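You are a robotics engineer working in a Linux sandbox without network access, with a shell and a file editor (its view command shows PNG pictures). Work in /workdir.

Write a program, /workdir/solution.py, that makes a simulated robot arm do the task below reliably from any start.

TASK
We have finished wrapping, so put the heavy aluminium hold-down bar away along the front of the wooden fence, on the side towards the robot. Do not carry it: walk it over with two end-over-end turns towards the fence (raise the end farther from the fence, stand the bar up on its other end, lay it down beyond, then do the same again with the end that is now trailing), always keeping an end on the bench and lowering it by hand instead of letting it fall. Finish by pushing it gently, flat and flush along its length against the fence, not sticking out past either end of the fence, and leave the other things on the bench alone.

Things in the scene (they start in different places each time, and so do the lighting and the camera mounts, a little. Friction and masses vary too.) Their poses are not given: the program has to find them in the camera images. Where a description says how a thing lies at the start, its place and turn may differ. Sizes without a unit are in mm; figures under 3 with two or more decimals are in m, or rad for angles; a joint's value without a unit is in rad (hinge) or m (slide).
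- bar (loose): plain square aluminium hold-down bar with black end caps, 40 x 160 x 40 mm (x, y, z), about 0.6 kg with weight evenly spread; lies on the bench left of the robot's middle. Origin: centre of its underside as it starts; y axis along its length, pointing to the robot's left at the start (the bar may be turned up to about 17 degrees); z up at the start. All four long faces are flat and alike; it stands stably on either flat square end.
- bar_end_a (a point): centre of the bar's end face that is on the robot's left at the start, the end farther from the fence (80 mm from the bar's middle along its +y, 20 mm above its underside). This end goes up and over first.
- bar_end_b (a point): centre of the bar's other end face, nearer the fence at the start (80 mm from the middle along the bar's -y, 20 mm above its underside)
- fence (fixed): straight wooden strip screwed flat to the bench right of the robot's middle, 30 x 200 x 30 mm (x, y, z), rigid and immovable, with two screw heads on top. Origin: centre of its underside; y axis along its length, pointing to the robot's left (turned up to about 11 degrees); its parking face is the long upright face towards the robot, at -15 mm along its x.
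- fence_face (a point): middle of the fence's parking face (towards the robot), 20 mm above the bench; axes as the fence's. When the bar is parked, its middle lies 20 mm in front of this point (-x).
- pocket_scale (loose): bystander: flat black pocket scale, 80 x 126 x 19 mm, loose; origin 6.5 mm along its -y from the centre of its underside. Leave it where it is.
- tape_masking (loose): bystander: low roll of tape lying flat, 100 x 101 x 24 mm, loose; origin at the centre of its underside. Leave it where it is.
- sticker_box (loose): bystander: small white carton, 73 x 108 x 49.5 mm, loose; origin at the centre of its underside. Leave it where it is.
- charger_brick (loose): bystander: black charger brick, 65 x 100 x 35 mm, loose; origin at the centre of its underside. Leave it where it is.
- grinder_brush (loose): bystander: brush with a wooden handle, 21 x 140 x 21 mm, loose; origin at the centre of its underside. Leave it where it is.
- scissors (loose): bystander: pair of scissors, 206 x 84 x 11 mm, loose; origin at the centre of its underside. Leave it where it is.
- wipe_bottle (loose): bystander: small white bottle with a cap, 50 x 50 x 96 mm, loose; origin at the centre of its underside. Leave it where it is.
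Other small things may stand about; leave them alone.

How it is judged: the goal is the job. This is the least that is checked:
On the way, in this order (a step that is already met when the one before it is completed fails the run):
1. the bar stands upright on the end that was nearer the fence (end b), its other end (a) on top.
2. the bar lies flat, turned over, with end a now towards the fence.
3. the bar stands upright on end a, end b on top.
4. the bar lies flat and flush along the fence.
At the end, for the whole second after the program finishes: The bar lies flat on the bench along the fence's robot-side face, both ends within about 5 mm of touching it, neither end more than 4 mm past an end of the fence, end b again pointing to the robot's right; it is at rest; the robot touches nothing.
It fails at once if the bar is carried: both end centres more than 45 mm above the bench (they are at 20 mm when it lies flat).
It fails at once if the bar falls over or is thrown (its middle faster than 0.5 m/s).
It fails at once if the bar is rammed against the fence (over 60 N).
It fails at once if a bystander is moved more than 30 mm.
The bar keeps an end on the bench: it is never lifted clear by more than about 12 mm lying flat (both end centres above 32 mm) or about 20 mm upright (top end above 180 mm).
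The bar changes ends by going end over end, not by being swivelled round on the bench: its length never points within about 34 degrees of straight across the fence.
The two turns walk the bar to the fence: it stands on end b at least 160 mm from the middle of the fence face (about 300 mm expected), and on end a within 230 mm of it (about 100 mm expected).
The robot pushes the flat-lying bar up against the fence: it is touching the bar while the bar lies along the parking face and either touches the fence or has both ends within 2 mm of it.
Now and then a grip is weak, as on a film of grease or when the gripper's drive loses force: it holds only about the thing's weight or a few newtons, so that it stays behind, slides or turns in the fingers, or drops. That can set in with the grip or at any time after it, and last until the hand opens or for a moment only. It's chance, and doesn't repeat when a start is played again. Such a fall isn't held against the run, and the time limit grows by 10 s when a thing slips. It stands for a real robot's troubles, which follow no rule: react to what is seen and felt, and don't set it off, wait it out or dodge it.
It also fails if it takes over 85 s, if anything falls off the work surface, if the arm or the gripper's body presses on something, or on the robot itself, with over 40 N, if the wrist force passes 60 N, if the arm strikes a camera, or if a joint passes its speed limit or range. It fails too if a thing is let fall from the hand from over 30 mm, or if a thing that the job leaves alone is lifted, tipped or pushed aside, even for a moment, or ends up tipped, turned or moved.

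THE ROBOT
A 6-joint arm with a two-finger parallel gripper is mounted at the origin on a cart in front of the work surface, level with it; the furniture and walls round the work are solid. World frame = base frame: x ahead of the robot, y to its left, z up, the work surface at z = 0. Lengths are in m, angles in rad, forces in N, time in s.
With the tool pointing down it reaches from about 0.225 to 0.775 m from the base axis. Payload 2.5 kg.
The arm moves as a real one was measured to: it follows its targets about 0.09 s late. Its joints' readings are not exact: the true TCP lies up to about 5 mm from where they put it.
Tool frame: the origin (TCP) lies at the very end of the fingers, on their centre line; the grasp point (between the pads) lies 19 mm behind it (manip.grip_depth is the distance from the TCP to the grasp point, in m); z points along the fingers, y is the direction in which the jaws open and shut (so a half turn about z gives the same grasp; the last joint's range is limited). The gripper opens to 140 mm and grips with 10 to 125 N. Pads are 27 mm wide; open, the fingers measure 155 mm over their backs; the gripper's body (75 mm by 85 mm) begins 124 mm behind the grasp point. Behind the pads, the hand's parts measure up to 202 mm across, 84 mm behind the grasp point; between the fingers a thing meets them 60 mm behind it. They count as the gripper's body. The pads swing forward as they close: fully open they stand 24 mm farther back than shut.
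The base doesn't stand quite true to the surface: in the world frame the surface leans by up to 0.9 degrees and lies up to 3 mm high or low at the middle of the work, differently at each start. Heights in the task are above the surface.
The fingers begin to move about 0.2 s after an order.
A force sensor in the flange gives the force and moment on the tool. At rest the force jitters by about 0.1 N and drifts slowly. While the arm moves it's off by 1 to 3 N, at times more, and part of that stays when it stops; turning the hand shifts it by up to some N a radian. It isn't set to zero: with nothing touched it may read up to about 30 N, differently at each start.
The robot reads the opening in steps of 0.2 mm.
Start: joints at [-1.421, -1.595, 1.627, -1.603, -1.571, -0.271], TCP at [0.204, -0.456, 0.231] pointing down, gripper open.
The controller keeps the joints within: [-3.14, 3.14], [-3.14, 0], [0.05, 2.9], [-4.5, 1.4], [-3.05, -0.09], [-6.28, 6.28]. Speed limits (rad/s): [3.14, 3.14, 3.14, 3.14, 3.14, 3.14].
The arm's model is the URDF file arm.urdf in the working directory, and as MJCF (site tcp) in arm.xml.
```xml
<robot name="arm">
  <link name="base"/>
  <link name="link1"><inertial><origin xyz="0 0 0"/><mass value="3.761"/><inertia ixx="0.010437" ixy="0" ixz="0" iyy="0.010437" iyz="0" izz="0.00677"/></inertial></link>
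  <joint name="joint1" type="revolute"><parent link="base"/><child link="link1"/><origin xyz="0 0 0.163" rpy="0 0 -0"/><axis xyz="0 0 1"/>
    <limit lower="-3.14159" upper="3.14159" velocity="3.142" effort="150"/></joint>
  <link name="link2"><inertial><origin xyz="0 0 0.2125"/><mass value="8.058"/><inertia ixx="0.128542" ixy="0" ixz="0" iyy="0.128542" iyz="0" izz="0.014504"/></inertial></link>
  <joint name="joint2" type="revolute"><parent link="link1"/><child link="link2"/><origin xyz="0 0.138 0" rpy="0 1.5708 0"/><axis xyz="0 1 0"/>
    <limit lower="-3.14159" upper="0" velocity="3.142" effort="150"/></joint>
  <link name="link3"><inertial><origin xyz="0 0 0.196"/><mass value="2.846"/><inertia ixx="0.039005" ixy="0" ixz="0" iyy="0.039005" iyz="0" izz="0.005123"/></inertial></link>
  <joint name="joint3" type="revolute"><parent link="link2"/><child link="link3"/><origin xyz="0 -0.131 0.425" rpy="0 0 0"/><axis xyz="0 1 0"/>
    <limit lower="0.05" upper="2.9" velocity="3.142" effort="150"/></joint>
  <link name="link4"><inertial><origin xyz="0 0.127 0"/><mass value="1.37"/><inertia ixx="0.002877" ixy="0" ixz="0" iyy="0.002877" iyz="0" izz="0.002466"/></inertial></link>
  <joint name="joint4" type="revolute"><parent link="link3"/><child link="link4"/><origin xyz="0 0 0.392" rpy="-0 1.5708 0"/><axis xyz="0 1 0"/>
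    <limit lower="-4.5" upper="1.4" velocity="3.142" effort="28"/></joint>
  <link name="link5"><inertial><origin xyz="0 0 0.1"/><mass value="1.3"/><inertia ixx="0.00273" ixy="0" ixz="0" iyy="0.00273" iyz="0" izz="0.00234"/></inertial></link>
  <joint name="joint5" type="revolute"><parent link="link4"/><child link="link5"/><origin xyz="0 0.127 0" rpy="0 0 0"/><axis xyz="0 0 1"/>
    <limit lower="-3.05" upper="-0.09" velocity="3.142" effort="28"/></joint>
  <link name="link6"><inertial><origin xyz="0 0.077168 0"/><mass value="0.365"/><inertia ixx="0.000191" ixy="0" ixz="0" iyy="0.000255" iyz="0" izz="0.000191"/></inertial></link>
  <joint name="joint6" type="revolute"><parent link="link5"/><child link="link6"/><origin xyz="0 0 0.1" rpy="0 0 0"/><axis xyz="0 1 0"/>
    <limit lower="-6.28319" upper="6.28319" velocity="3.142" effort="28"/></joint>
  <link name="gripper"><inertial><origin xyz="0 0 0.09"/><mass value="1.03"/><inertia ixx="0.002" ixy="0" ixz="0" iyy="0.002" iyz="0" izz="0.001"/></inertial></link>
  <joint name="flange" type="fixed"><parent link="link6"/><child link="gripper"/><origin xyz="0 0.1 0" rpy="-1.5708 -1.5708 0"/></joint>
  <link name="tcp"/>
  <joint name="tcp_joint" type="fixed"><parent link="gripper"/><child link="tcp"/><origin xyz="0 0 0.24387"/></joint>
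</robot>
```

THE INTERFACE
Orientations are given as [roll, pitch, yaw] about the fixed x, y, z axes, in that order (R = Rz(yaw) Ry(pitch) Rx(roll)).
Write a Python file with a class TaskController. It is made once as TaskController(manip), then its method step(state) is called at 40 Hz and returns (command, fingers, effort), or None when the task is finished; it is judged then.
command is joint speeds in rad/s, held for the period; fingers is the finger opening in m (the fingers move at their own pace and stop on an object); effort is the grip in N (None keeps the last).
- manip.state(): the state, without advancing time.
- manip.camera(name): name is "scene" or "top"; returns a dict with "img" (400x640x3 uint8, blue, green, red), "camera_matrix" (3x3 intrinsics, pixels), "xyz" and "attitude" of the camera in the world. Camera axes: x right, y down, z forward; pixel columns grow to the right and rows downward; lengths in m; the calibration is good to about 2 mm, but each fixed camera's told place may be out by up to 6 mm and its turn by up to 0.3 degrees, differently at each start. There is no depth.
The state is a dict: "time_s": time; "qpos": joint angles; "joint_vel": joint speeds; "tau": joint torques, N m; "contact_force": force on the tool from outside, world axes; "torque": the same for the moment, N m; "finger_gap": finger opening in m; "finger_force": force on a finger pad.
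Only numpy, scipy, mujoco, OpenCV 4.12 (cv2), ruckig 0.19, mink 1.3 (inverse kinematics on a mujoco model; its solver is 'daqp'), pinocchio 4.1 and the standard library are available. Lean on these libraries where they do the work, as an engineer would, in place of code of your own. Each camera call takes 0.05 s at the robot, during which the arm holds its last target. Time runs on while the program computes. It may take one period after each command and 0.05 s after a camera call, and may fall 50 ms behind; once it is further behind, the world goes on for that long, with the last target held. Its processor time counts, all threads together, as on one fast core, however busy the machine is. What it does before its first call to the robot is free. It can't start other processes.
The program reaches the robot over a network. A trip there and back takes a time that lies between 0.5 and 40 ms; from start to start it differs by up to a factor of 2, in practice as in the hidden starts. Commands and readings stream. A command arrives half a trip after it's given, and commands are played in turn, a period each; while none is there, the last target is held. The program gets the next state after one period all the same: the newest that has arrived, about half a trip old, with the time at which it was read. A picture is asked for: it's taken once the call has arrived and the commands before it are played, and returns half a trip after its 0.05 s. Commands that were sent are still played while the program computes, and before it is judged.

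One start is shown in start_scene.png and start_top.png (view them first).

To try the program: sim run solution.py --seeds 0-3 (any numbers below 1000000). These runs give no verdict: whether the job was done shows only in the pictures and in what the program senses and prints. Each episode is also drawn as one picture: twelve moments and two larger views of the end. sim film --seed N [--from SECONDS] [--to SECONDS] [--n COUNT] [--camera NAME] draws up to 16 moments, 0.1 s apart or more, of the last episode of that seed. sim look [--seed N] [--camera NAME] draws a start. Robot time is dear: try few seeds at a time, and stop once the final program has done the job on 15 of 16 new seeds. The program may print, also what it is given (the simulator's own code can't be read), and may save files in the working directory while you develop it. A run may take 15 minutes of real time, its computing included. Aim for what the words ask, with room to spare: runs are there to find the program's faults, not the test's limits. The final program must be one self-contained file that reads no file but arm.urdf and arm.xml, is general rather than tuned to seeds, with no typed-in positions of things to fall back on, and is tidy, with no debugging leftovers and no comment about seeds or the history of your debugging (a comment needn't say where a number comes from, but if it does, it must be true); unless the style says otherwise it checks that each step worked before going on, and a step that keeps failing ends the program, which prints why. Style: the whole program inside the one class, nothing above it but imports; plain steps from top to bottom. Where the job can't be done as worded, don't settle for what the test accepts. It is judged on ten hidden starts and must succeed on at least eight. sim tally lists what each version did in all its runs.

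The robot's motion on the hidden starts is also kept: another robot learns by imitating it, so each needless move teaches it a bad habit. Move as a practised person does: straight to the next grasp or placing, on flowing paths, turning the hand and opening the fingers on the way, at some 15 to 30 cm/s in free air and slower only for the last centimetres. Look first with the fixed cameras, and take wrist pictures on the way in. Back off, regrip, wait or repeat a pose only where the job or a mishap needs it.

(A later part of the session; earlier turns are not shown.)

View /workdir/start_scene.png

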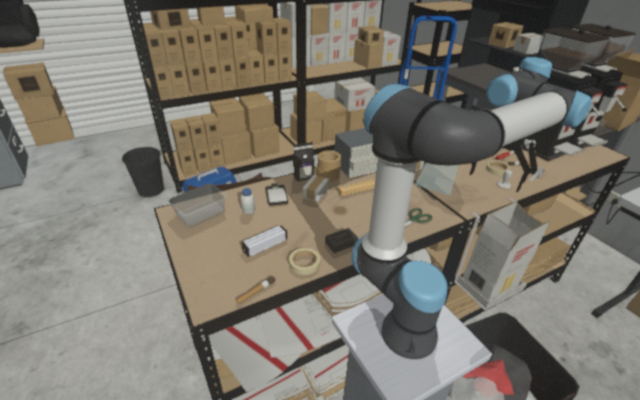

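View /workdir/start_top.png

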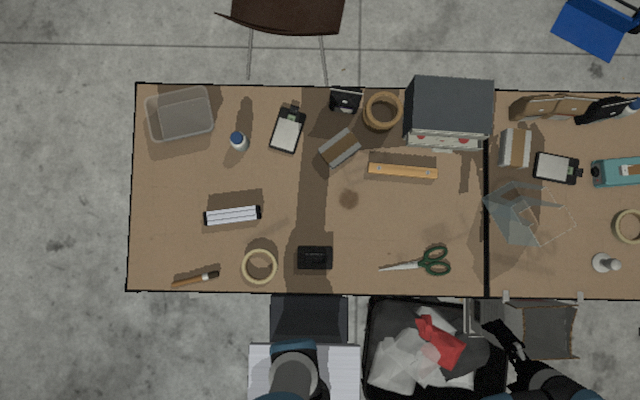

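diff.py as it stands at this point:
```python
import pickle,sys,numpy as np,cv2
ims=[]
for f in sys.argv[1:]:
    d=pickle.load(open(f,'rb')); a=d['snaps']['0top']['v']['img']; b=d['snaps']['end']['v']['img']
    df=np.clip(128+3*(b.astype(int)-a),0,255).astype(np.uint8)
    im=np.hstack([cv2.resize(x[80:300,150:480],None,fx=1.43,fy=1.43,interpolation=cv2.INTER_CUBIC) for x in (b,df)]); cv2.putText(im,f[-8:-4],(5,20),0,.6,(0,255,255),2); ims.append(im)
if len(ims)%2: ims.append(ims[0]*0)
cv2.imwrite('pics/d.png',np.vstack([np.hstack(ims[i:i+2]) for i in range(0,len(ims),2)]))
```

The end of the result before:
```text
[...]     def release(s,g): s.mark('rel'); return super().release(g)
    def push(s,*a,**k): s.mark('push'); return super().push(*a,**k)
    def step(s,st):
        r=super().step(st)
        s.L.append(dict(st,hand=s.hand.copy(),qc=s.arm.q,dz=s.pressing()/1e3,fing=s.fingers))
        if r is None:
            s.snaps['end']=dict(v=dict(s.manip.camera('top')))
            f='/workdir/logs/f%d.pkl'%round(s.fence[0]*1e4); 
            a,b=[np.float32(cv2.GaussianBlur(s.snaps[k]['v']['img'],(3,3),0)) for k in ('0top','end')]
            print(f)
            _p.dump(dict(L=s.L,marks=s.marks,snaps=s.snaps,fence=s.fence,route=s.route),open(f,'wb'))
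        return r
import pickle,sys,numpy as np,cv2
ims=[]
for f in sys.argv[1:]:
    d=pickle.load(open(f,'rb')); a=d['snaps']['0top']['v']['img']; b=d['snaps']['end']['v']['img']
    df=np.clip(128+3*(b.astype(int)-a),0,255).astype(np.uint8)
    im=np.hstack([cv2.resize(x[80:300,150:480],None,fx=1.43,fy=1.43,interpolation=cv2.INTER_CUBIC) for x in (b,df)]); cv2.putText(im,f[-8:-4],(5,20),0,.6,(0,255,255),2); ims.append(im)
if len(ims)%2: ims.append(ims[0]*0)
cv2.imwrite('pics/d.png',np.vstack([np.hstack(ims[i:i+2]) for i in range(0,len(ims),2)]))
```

```bash
cd /workdir && sed -n 305,615p solution.py
```

```bash
cd /workdir && mkdir -p oldlogs && mv logs/* oldlogs/ 2>/dev/null; cat solution.py dbg_tail.py > dbg.py && sim run dbg.py --seeds 101,100,35 2>&1 | tail -80; python diff.py logs/*
```

```text

    def firm(self):
        return self.state["finger_force"] > 0.7 * self.GRIP

    def landed(self, earlier):
        """Whether force and moment have jumped since an earlier state, as they do on touching down."""
        push_up = self.force()[2] - earlier["contact_force"][2]
        twist = np.linalg.norm(np.subtract(self.state["torque"], earlier["torque"]))
        return (push_up > 2.5 and twist > 0.4) or self.pressing() > 18

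    def pressing(self):
        """Upward force on the hand; the sensor's zero follows the lean as seen with an empty hand."""
        leans, forces = np.transpose(self.unloaded)
        spread = leans - leans.mean()
        slope = spread @ forces / (spread @ spread + 0.25)
        return self.force()[2] - forces[-1] - slope * (self.hand[4] - leans[-1])

    # ------------------------------------------------------------------ planning

    def plan(self, first, start):
        """Lays out the walk from quarter turn `first` on: self.route (stations) and self.holds.

        The bar is laid down before the fence's middle. Only if other things leave no room for
        that is it laid down further along, to be slid into place afterwards.
        """
        options = [self.lay_out(first, start, 0.0, leeway=0.010)]
        if options[0][1] < 0.007:
            options += [self.lay_out(first, start, along, leeway=0.075) for along in (-0.06, 0.06)]
            options[0][1] += 0.003
        (self.route, self.holds), _ = max(options, key=lambda option: option[1])

    def lay_out(self, first, start, along, leeway):
        """The walk on which the foot slides least while bar, fingers and arm have room.

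        Returns its stations and holds, and how close it comes to anything once under way.
        """
        count = 4 - first
        face = self.fence[:2] - self.FENCE[1] / 2 * self.left_of(self.fence[2])[:2]

        def unpack(x):
            end, holds, between = np.split(x, [3, 3 + 2 * count])
            stations = np.vstack([np.tile(start, (first + 1, 1)), between.reshape(-1, 3), self.before_fence(*end)])
            return stations, np.vstack([self.HOLDS[:first], holds.reshape(-1, 2)])

        def cost(x):
            stations, holds = unpack(x)
            gap, along, skew = x[:3]
            beyond = holds - np.clip(holds, [0.25, 0.108], [0.78, 0.144])
            terms = [((holds - self.HOLDS) * [0.15, 3]).ravel(), (beyond * [5, 60]).ravel(),
                     1.5 * (gap - self.GAP), 0.15 * skew, 0.0005 * along / leeway ** 2,
                     40 * max(abs(along) - leeway, 0), 4 * max(0.01 - self.spot_beside(stations[4])[1], 0)]
            for k in range(first, 4):
                a, b = stations[k], stations[k + 1]
                slide = self.foot(k, a, b, self.QUARTER) - self.foot(k, a, b, 0.0)
                hand, room = self.room_in_turn(k, a, b, holds[k])
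                terms += [slide, 0.08 * (b[2] - a[2]), 2 * max(abs(b[2] - self.fence[2]) - 0.65, 0), self.strain(hand),
                          0.2 * np.maximum(0.025 - room, 0).ravel(), 0.03 * np.logaddexp(0, 1 - room / 0.004).ravel()]
                if k == 0:
                    # The camera's error is not known yet, so the fingers come in wide.
                    terms.append(2 * np.maximum(0.028 - self.room_for_hand(hand[:1]), 0).ravel())
                    terms.append(self.strain(self.backed(hand[0], 0.03)[None]))
                if k % 2 == 0:
                    # The first stand is to be well away from the fence, the second close to it.
                    spare = np.linalg.norm(b[:2] - face) - 0.195
                    terms.append(10 * (min(spare, 0) if k == 0 else max(spare, 0)))
            return np.hstack(terms)

        between = np.linspace(start, self.before_fence(self.GAP, along), count + 1)[1:-1]
        guess = np.r_[self.GAP, along, 0, self.HOLDS[first:].ravel(), between.ravel()]
        stations, holds = unpack(self.minimise(cost, guess, 1e-2))
        rooms = np.hstack([self.room_in_turn(k, stations[k], stations[k + 1], holds[k])[1] for k in range(first, 4)])
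        tightest = min(rooms[:, 2:].min(), self.spot_beside(stations[4])[1])
        if along:
            at_fence = self.before_fence(0.0, self.from_fence(stations[4])[0])
            sliding = self.room_for_box(at_fence[None, :2], self.BAR[:2])[0]
            tightest = min(tightest, sliding, self.spot_behind(at_fence)[1])
        return [(stations, holds), tightest]

    def room_in_turn(self, k, a, b, hold):
        """Hand poses through a quarter turn, and for each the room round the bar's low part and the hand."""
        angles = np.linspace(0, self.QUARTER, 9)
        side, rise = (1, angles[::-1]) if k % 2 else (-1, angles)
        hand, foot = self.turn_pose(k, a, b, hold, angles), self.foot(k, a, b, angles)
        out, left = side * self.ahead_of(hand[:, 3])[:, :2], self.left_of(hand[:, 3])[:, :2]
        half = self.BAR[1] / 2
        heel = foot - (self.BAR[2] * np.sin(rise))[:, None] * out
        toe = foot + (np.cos(rise) * np.minimum(self.BAR[0], 0.05 / (np.sin(rise) + 1e-6)))[:, None] * out
        spine = np.linspace(heel + half * out, toe - half * out, 9)
        corners = np.array([end + s * half * left for end in (heel, toe) for s in (-1, 1)])
        rooms = [self.clearance(spine) - half, self.clearance(corners), self.room_for_hand(hand) - 0.003]
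        return hand, np.vstack(rooms)

    def room_for_hand(self, hand):
        """Room round a hand shut on the bar: its pads may meet anything, its wider links the bottle."""
        back, ahead, left = self.back_of(hand), self.ahead_of(hand[:, 3]), self.left_of(hand[:, 3])
        pads = np.array([hand[:, :3] + d * ahead + s * 0.028 * left for d in (-0.018, 0, 0.018) for s in (-1, 1)])
        rooms = [self.clearance(pads[..., :2]) + np.maximum(hand[:, 2] - 0.07, 0)]
        edge = 0.012 * np.cross(left, back)
        profile = ((0.045, 0.05), (0.07, 0.055), (0.095, 0.06))     # behind the grasp point, half width
        links = np.array([hand[:, :3] + d * back + s * width * left + e * edge
                          for d, width in profile for s in (-1, 1) for e in (-1, 1)])
        for bottle in self.bottles:
            beside = np.linalg.norm(links[..., :2] - bottle, axis=2) - self.BOTTLE[0] / 2
            rooms.append(np.maximum(beside, links[..., 2] - self.BOTTLE[2]))
        return np.vstack(rooms)

    def spot_beside(self, bar):
        """Where to start a push towards the fence, as near the bar's middle as other things allow."""
        along, _, skew = self.from_fence(bar)
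        offsets = np.arange(-0.06, 0.061, 0.005)
        offsets = offsets[np.abs(along + offsets) <= max(0.08, abs(along) - 0.05)]
        reach = (self.BAR[1] + self.FINGERS[1] + self.FINGERS[0] * abs(skew)) / 2 + self.RUN_UP
        spots = bar[:2] + np.outer(offsets, self.ahead_of(bar[2])[:2]) - reach * self.left_of(bar[2])[:2]
        rooms = self.room_for_box(spots, self.FINGERS)
        best = np.argmax(np.minimum(rooms, 0.012) - 0.1 * np.abs(offsets))
        return spots[best], rooms[best]

    def spot_behind(self, bar):
        """Where to start a push along the fence: a little to the outside, to steer the bar inwards."""
        reach = np.sign(self.from_fence(bar)[0]) * ((self.BAR[0] + self.FINGERS[0]) / 2 + self.RUN_UP)
        spot = (bar + reach * self.ahead_of(bar[2]) - 0.004 * self.left_of(bar[2]))[:2]
        return spot, self.room_for_box(spot[None], self.FINGERS)[0]

    def room_for_box(self, middles, size):
        """Room between loose things and footprints of this size laid parallel to the fence."""
        axes = np.array([self.ahead_of(self.fence[2]), self.left_of(self.fence[2])])[:, :2]
        shares = np.array([(a, b) for a in np.linspace(-0.5, 0.5, 9) for b in (-0.5, 0, 0.5)])
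        return self.from_things(middles[:, None] + shares * size @ axes).min(axis=1)

    def strain(self, hand):
        """How far hand poses go towards a stretched elbow or a wrist in line with the shoulder."""
        back = self.back_of(hand)
        wrist = hand[:, :3] + (0.344 - self.manip.grip_depth) * back
        radius = np.maximum(np.hypot(wrist[:, 0], wrist[:, 1]), 0.14)
        shoulder_axis = self.left_of(np.arctan2(wrist[:, 1], wrist[:, 0]) - np.arcsin(0.134 / radius))
        link = np.cross(shoulder_axis, back)
        sine = np.linalg.norm(link, axis=1)
        forearm_end = wrist - 0.1 * link / sine[:, None] - 0.134 * shoulder_axis
        reach = np.linalg.norm(forearm_end - 0.163 * self.UP, axis=1)
        return np.r_[10 * np.maximum(reach - 0.785, 0), np.maximum(0.38 - sine, 0)]

    def clearance(self, xy):
        """Distance to the nearest thing. The fence, which cannot be knocked aside, counts as farther."""
        axes = np.array([self.ahead_of(self.fence[2]), self.left_of(self.fence[2])])[:, :2]
        outside = np.abs((xy - self.fence[:2]) @ axes.T) - self.FENCE[:2] / 2
        fence = np.linalg.norm(np.maximum(outside, 0), axis=-1) + np.minimum(outside.max(axis=-1), 0)
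        return np.minimum(self.from_things(xy), fence + 0.002)

    def from_things(self, xy):
        cells = np.moveaxis((xy - self.MAP_ORIGIN) / self.FINE_CELL, -1, 0)
        return map_coordinates(self.room, cells, output=float, order=1, mode="nearest")

    @staticmethod
    def minimise(residuals, guess, tolerance):
        change = least_squares(lambda d: residuals(guess + d - 1), np.ones(len(guess)),
                               method="lm", x_scale=1.0, diff_step=2e-4, ftol=tolerance, max_nfev=20).x - 1
        return guess + change

    # ------------------------------------------------------------------ geometry

    def turn_pose(self, k, a, b, hold, angle):
        """The hand, `angle` into quarter turn k from station a to station b."""
        tilt, along = hold
        side, rise = (1, self.QUARTER - angle) if k % 2 else (-1, angle)
        heading = a[2] + self.ease(angle / self.QUARTER / (0.7 if k % 2 else 1.0)) * (b[2] - a[2])
        out = np.asarray(side * (along * np.cos(rise) - self.ABOVE * np.sin(rise)))
        xy = self.foot(k, a, b, angle) + out[..., None] * self.ahead_of(heading)[..., :2]
        z = along * np.sin(rise) + self.ABOVE * np.cos(rise)
        return np.stack([xy[..., 0], xy[..., 1], z, heading, side * (tilt - rise)], axis=-1)

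    def foot(self, k, a, b, angle):
        """The edge the bar turns on. It slides while the bar is low, which twists the grip least."""
        long, short = self.BAR[:2] / 2
        start = a[:2] + (short if k % 2 else long) * self.ahead_of(a[2])[:2]
        end = b[:2] - (long if k % 2 else short) * self.ahead_of(b[2])[:2]
        share = self.ease((angle / self.QUARTER - 0.25 * (k % 2)) / 0.75)
        return start + share[..., None] * (end - start)

    def foot_offset(self, pitch, past_upright):
        """How far ahead of the bar's middle its foot is."""
        return (self.BAR[0] * np.cos(pitch) + (1 if past_upright else -1) * self.BAR[2] * np.sin(pitch)) / 2

    def pivoted(self, hand, foot, angle):
        turn, edge = Rotation.from_rotvec(angle * self.left_of(hand[3])), np.r_[foot, 0]
        return np.r_[edge + turn.apply(hand[:3] - edge), hand[3], hand[4] + angle]

    def before_fence(self, gap, along, skew=0.0):
        offset = along * self.ahead_of(self.fence[2]) - (self.PARKED + gap) * self.left_of(self.fence[2])
        return self.fence + offset + [0, 0, skew]

    def from_fence(self, bar):
        """The bar's offset along the fence, the gap at its middle, and its skew."""
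        offset = np.r_[bar[:2] - self.fence[:2], 0]
        heading = self.fence[2]
        return offset @ self.ahead_of(heading), -offset @ self.left_of(heading) - self.PARKED, bar[2] - heading

    def corners(self, station, size, pitch=0.0):
        ahead, cos, sin = self.ahead_of(station[2]), np.cos(pitch), np.sin(pitch)
        axes = np.array([cos * ahead - sin * self.UP, self.left_of(station[2]), sin * ahead + cos * self.UP])
        points = (np.indices((2, 2, 2)).reshape(3, -1).T - 0.5) * size @ axes
        return points + [station[0], station[1], -points[:, 2].min()]

    def backed(self, hand, distance):
        return hand + np.r_[distance * self.back_of(hand), 0, 0]

    def back_of(self, hand):
        lean = hand[..., 4:5]
        return np.cos(lean) * self.UP + np.sin(lean) * self.ahead_of(hand[..., 3])

    def left_of(self, heading):
        return self.ahead_of(heading + self.QUARTER)

    @staticmethod
    def ahead_of(heading):
        return np.array([np.cos(heading), np.sin(heading), 0 * heading]).T

    @staticmethod
    def ease(share):
        share = np.clip(share, 0, 1)
        return np.asarray(share ** 2 * (3 - 2 * share))

    # ------------------------------------------------------------------ motion

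    def take_over(self):
        self.arm.update(np.array(self.state["qpos"]))
        tcp = self.arm.data.site("tcp")
        axes = tcp.xmat.reshape(3, 3)
        self.jaw_sign = 1.0 if axes[0, 1] > 0 else -1.0
        left = self.jaw_sign * axes[:, 1]
        self.hand = np.r_[tcp.xpos - self.manip.grip_depth * axes[:, 2], np.arctan2(left[1], left[0]) - self.QUARTER, 0]
        self.unloaded.append((0.0, self.force()[2]))

    def servo(self, hand):
        """The command that brings the arm's target to this hand pose in one period."""
        self.hand = hand
        z, y = -self.back_of(hand), self.jaw_sign * self.left_of(hand[3])
        turn = mink.SO3.from_matrix(np.column_stack([np.cross(y, z), y, z]))
        place = hand[:3] + self.shift + self.manip.grip_depth * z
        self.tcp_task.set_target(mink.SE3.from_rotation_and_translation(turn, place))
        before = self.arm.q
        for _ in range(2):
            self.arm.integrate_inplace(mink.solve_ik(self.arm, [self.tcp_task], 1.0, "daqp", 1e-6), 1.0)
        speed = (self.arm.q - before) / self.DT
        speed /= max(1.0, np.abs(speed).max() / 2.6)
        self.arm.update(before + speed * self.DT)
        return speed, self.fingers, self.GRIP

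    def recalibrate(self, error):
        """Notes that the hand is `error` away from where it was thought to be, without moving it."""
        self.shift = self.shift - error
        self.hand = self.hand + np.r_[error, 0, 0]

    def move(self, poses, close_at=None, guarded=True):
        """Flows past the poses to the last one. False if the hand bumps into something.

        close_at is when to order the fingers shut: seconds from the start or, if negative, the end.
        """
        points, degree = np.vstack([self.hand, *poses]), min(3, len(poses))
        knots = np.r_[np.zeros(degree), np.linspace(0, 1, len(points) - degree + 1), np.ones(degree)]
        curve, u = BSpline(knots, points, degree), np.linspace(0, 1, 300)
        strides = np.linalg.norm(np.diff(curve(u), axis=0) * [1, 1, 1, 0.18, 0.18], axis=1)
        arc = np.r_[0, np.cumsum(strides + 1e-8)]

        request, profile = ruckig.InputParameter(1), ruckig.Trajectory(1)
        request.target_position = [arc[-1]]
        request.max_velocity, request.max_acceleration, request.max_jerk = [0.3], [0.7], [3.5]
        ruckig.Ruckig(1).calculate(request, profile)

        if close_at is not None and close_at < 0:
            close_at += profile.duration
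        usual = self.force()
        for time in np.linspace(0, profile.duration, int(profile.duration / self.DT) + 2)[1:]:
            if close_at is not None and time >= close_at:
                self.fingers = 0.0
            yield self.servo(curve(np.interp(profile.at_time(time)[0][0], arc, u)))
            usual += 0.05 * (self.force() - usual)
            if guarded and np.linalg.norm(self.force() - usual) > 18:
                return False
        return True

    def wait(self, seconds):
        for _ in range(round(seconds / self.DT)):
            yield self.servo(self.hand)

    # ------------------------------------------------------------------ sight

    def survey(self):
        """Finds the fence, the bar and everything else on the bench. Returns the bar's station."""
        top, scene = self.look("top"), self.look("scene")
        blue, green = top["chroma"][..., 0], top["chroma"][..., 1]

        fence = self.search(top, np.clip((np.maximum(green, 0) - blue) / 0.18, 0, 1), self.FENCE, 20)
        bar = self.search(top, np.clip(blue / 0.25, 0, 1), self.BAR, 30)
        if fence is None or bar is None:
            raise self.Failure("cannot find the " + ("fence" if fence is None else "bar"))
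        wood = self.likeness(top, self.tint_of(top, fence, self.FENCE))
        self.fence = self.fit([(top, wood, np.ones_like(wood))], lambda s: self.corners(s, self.FENCE), fence)

        seen = {}
        for view in (top, scene):
            name = view["name"]
            self.tint[name] = self.tint_of(view, bar, self.BAR)
            self.clutter[name] = np.zeros(blue.shape, bool)
            evidence = self.evidence(view)
            seen[name] = self.fit([evidence], lambda s: self.corners(s, self.BAR), bar)
            alike = cv2.dilate((evidence[1] > 0.4).astype(np.uint8), np.ones((3, 3), np.uint8)) > 0
            self.clutter[name] = alike & ~self.outline(view, self.corners(seen[name], self.BAR), 3)
        bar = seen["top"]
        self.scene_shift = bar[:2] - seen["scene"][:2]

        self.map_things(top, bar)
```

```text
seed 101: ran (29.79 s, 2.61 s of it while the program computed)
  peaks (forces smoothed over 0.04 s; joint_speed as a share of its limit): {'wrist_N': 16.98, 'joint_speed': 0.53}
  printed:
    6.6 flat [0.3 1.6] shift [-0.8 -0.   0. ] z 34.0
    8.8 raised [-0.7 -1.7] pitch 91.4 exp 90.0 z 131.7
    14.5 flat [-0.4  0.4] shift [ 0.5  1.8 -1. ] z 32.4
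    16.6 flat [1.2 0.9] shift [-0.1  2.3 -1. ] z 34.0
    18.7 raised [1.  2.4] pitch 90.0 exp 90.0 z 133.9
    24.3 flat [-1.5  2.9] shift [ 1.3 -0.7 -2.9] z 35.1
    28.4 lying [-4.9  0.6  0.1]
    Parked: widest gap 0.8 mm, -4.9 mm off the fence's middle
    /workdir/logs/f4975.pkl
seed 100: ran (32.87 s, 2.38 s of it while the program computed)
  peaks (forces smoothed over 0.04 s; joint_speed as a share of its limit): {'wrist_N': 16.41, 'joint_speed': 0.55}
  printed:
    6.4 flat [2.1 3.5] shift [-1.6  0.5  0. ] z 34.0
    8.6 raised [ -1.  -10.3] pitch 91.0 exp 90.0 z 123.0
    14.2 flat [-5.1 -0.6] shift [ 4.6 10.4 -1.1] z 33.5
    16.2 flat [0.3 1.8] shift [ 3.9 10.4 -1.1] z 34.0
    18.4 raised [-0.   0.1] pitch 87.5 exp 90.0 z 136.0
    23.8 flat [-1.2 -2.5] shift [ 5.5 12.8 -1.1] z 36.8
    27.6 lying [-2.  11.4 -8.6]
    31.3 lying [-5.   0.3 -0.1]
    Parked: widest gap 0.4 mm, -5.0 mm off the fence's middle
    /workdir/logs/f6089.pkl
seed 35: ran (42.98 s, 3.72 s of it while the program computed)
  peaks (forces smoothed over 0.04 s; joint_speed as a share of its limit): {'wrist_N': 18.81, 'joint_speed': 0.55}
  printed:
    7.0 flat [-1.7  0.9] shift [1.6 0.4 0. ] z 34.0
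    9.1 raised [ 0.2 -3.7] pitch 91.3 exp 90.0 z 138.1
    14.9 flat [-1.8  1.2] shift [ 4.  -0.2  2.3] z 32.3
    16.9 flat [0.6 2.6] shift [ 3.4 -0.1  2.3] z 34.0
    19.1 raised [0.  0.8] pitch 89.4 exp 90.0 z 131.9
    24.7 flat [-1.3  0.7] shift [5.1 0.5 0.4] z 33.9
    28.4 lying [-0.3  8.9 -6.2]
    31.6 lying [-0.1  7.8 -5.4]
    34.7 lying [ 0.1  6.7 -4.5]
    38.0 lying [-0.   5.2 -3.4]
    41.4 lying [ 0.4  2.8 -1.5]
    Stopped: the bar will not lie flush along the fence
    /workdir/logs/f4935.pkl
seed 35 drawn, picture: /workdir/pics/film_132_35.png
seed 100 drawn, picture: /workdir/pics/film_132_100.png
seed 101 drawn, picture: /workdir/pics/film_132_101.png
3 run
```

View /workdir/pics/d.png

```bash
cd /workdir && cat prof.py plot.py audit.py off.py edlib.py
```

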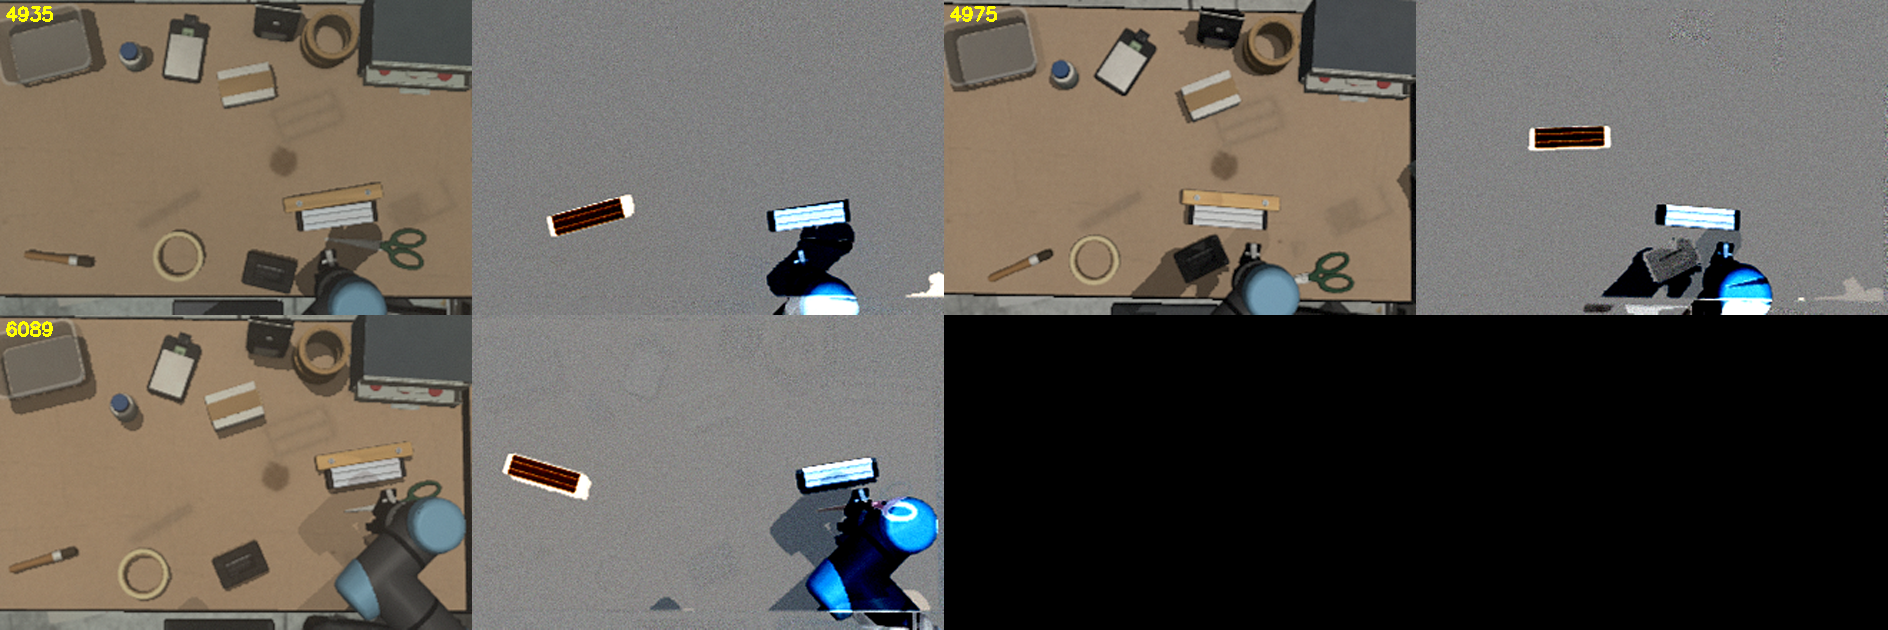

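```text
from plot import *
from an import fk
out=[]
for f in sys.argv[1:]:
    d=pickle.load(open(f,'rb')); L=d['L']; A=lambda k:np.array([l[k] for l in L]); t=A('time_s'); m=d['marks']
    p=np.array([fk(q) for q in A('qpos')]); v=np.linalg.norm(np.gradient(p,t,axis=0),axis=1)
    out+=[panel(t,np.column_stack([v*100,p[:,2]*100,np.abs(A('joint_vel')).max(1)*10]),0,32,'speed cm/s, z cm, joint x10',m),panel(t,np.column_stack([A('dz')*1e3,A('finger_force')/10]),-10,22,'press',m)]
cv2.imwrite('pics/p.png',np.vstack(out))
import pickle,sys,numpy as np,cv2
def panel(t,ys,lo,hi,name,marks,W=1900,H=230):
    im=np.full((H,W,3),255,np.uint8); X=lambda a:((a-t[0])/(t[-1]-t[0])*(W-50)+45)
    Y=lambda v:H-5-(np.clip(v,lo,hi)-lo)/(hi-lo)*(H-10)
    for v in np.linspace(lo,hi,9):
        cv2.line(im,(45,int(Y(v))),(W,int(Y(v))),(220,220,220)); cv2.putText(im,'%.3g'%v,(0,int(Y(v))+4),0,.4,(0,0,0))
    for n,a in marks:
        cv2.line(im,(int(X(a)),0),(int(X(a)),H),(180,180,180)); cv2.putText(im,n,(int(X(a)),H-8),0,.4,(0,0,0))
    for y,c in zip(np.atleast_2d(ys.T),[(0,0,255),(0,160,0),(255,0,0),(0,0,0),(200,0,200),(0,180,200)]):
        cv2.polylines(im,[np.column_stack([X(t),Y(y)]).astype(np.int32)],False,c,1,cv2.LINE_AA)
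    cv2.putText(im,name,(60,15),0,.5,(0,0,0)); return im
if __name__=='__main__':
  out=[]
  for f in sys.argv[1:]:
    d=pickle.load(open(f,'rb')); L=d['L']; A=lambda k:np.array([l[k] for l in L]); t=A('time_s'); m=d['marks']
    print([(a,round(b,1)) for a,b in m])
    F=A('contact_force');T=A('torque')
    out+=[panel(t,F-F[0],-20,20,'F',m),panel(t,T-T[0],-4,4,'T',m),panel(t,np.column_stack([A('dz')*1e3,A('finger_gap')*1e3-40,A('finger_force')/10,A('hand')[:,4]*10]),-20,20,'dz gap-40 ff/10 lean',m)]
  cv2.imwrite('pics/p.png',np.vstack(out))
from off import *
ims=[]
for f in sorted(glob.glob('data/c*.pkl')):
    d=pickle.load(open(f,'rb')); c=T(M(d)); c.state=d['st']; c.take_over()
    try: bar=c.survey()
    except Exception as e: print(f,'FAIL',e); continue
    c.plan(0,bar); S,H=c.route,c.holds
    r=[c.room_in_turn(k,S[k],S[k+1],H[k])[1] for k in range(4)]
    tb=min(x[:13].min() for x in r); th=min(x[13:].min() for x in r); spot,room=c.spot_beside(S[4]); off=(spot-S[4][:2])@c.ahead_of(S[4][2])[:2]
    al=c.from_fence(S[4]); last=c.spot_beside(c.before_fence(0,0))[1]
    if min(tb,th,room)<.0095 or abs(al[0])>.012 or len(c.bottles)!=1 or abs(off)>.002:
        print(f[5:8],bar.round(2),c.fence.round(2),'bar %.0f hand %.0f push %.0f off %.0f last %.0f'%tuple(1e3*np.array([tb,th,room,off,last])),'agk',(np.array(al)*[1e3,1e3,57]).round(),len(c.bottles),(H*[57,1e3]).round().astype(int).tolist())
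        v=c.look('top'); im=cv2.resize(d['top']['img'],None,fx=2,fy=2,interpolation=cv2.INTER_CUBIC); P=lambda p:((c.project(v,p)*2+.5)*16).round().astype(np.int32)
        for k in range(5): cv2.polylines(im,[cv2.convexHull(P(c.corners(S[k],c.BAR if k%2==0 else np.array([.04,.04,.001]))))],True,(0,255,0) if k%2==0 else (0,0,255),1,cv2.LINE_AA,4)
        cv2.polylines(im,[cv2.convexHull(P(c.corners(np.r_[spot,c.fence[2]],np.r_[c.FINGERS,.001])))],True,(255,0,0),1,cv2.LINE_AA,4)
        im=im[230:570,360:990].copy(); cv2.putText(im,f[5:8],(5,20),0,.7,(0,255,255),2); ims.append(im)
while len(ims)%3: ims.append(ims[0]*0)
cv2.imwrite('pics/r.png',np.vstack([np.hstack(ims[i:i+3]) for i in range(0,len(ims),3)]))
import pickle,glob,time,sys,numpy as np,cv2
from solution import TaskController as T
class M:
    grip_depth=.0188
    def __init__(s,d): s.d=d
    def camera(s,n): return s.d[n]
if __name__=='__main__':
  ims=[]
  for f in sorted(glob.glob(sys.argv[1])):
    d=pickle.load(open(f,'rb')); c=T(M(d)); c.state=d['st']; c.take_over(); t=time.process_time()
    bar=c.survey(); t1=time.process_time()
    c.plan(0,bar); S,tl=c.route,c.holds; tight=min(c.room_in_turn(k,S[k],S[k+1],tl[k])[1].min() for k in range(4))
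    S=np.array(S);t2=time.process_time()
    print(f[5:8],(tl*[57.3,1e3]).round().astype(int).tolist(),c.bottles.round(2).tolist(),round(1e3*c.room_for_hand(c.turn_pose(0,S[0],S[1],tl[0],0.)[None]).min()),np.degrees(S[:,2]).round(),[int(1e3*np.linalg.norm(c.foot(k,S[k],S[k+1],1.571)-c.foot(k,S[k],S[k+1],0.))) for k in range(4)],'agk',(np.array(c.from_fence(S[4]))*[1e3,1e3,57]).round(),'tight',round(tight*1e3,1),round(t1-t,2),round(t2-t1,2))
    v=c.look('top')
    im=cv2.resize(d['top']['img'],None,fx=2,fy=2,interpolation=cv2.INTER_CUBIC)
    P=lambda p:((c.project(v,p)*2+.5)*16).round().astype(np.int32)
    for p in P(c.grid(.015,.002)[(c.room<0)&(c.room>-.0015)]): cv2.circle(im,tuple(int(a) for a in p//16),0,(255,0,255))
    for k in range(5): cv2.polylines(im,[cv2.convexHull(P(c.corners(S[k],c.BAR if k%2==0 else np.array([.04,.04,.001]))))],True,(0,255,0) if k%2==0 else (0,0,255),1,cv2.LINE_AA,4)
    cv2.polylines(im,[cv2.convexHull(P(c.corners(c.fence,c.FENCE)))],True,(255,0,0),1,cv2.LINE_AA,4)
    im=im[180:520,330:960].copy(); cv2.putText(im,f[5:8],(5,20),0,.7,(0,255,255),2); ims.append(cv2.resize(im,None,fx=.75,fy=.75,interpolation=cv2.INTER_AREA))
  while len(ims)%4: ims.append(ims[0]*0)
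  cv2.imwrite('pics/r.png',np.vstack([np.hstack(ims[i:i+4]) for i in range(0,len(ims),4)]))
s=open('solution.py').read()
def rep(a,b):
    global s
    assert s.count(a)==1,(s.count(a),a); s=s.replace(a,b)
def between(a,b,new):
    global s
    i=s.index(a); j=s.index(b,i); s=s[:i]+new+s[j:]
def save(): open('solution.py','w').write(s)
```

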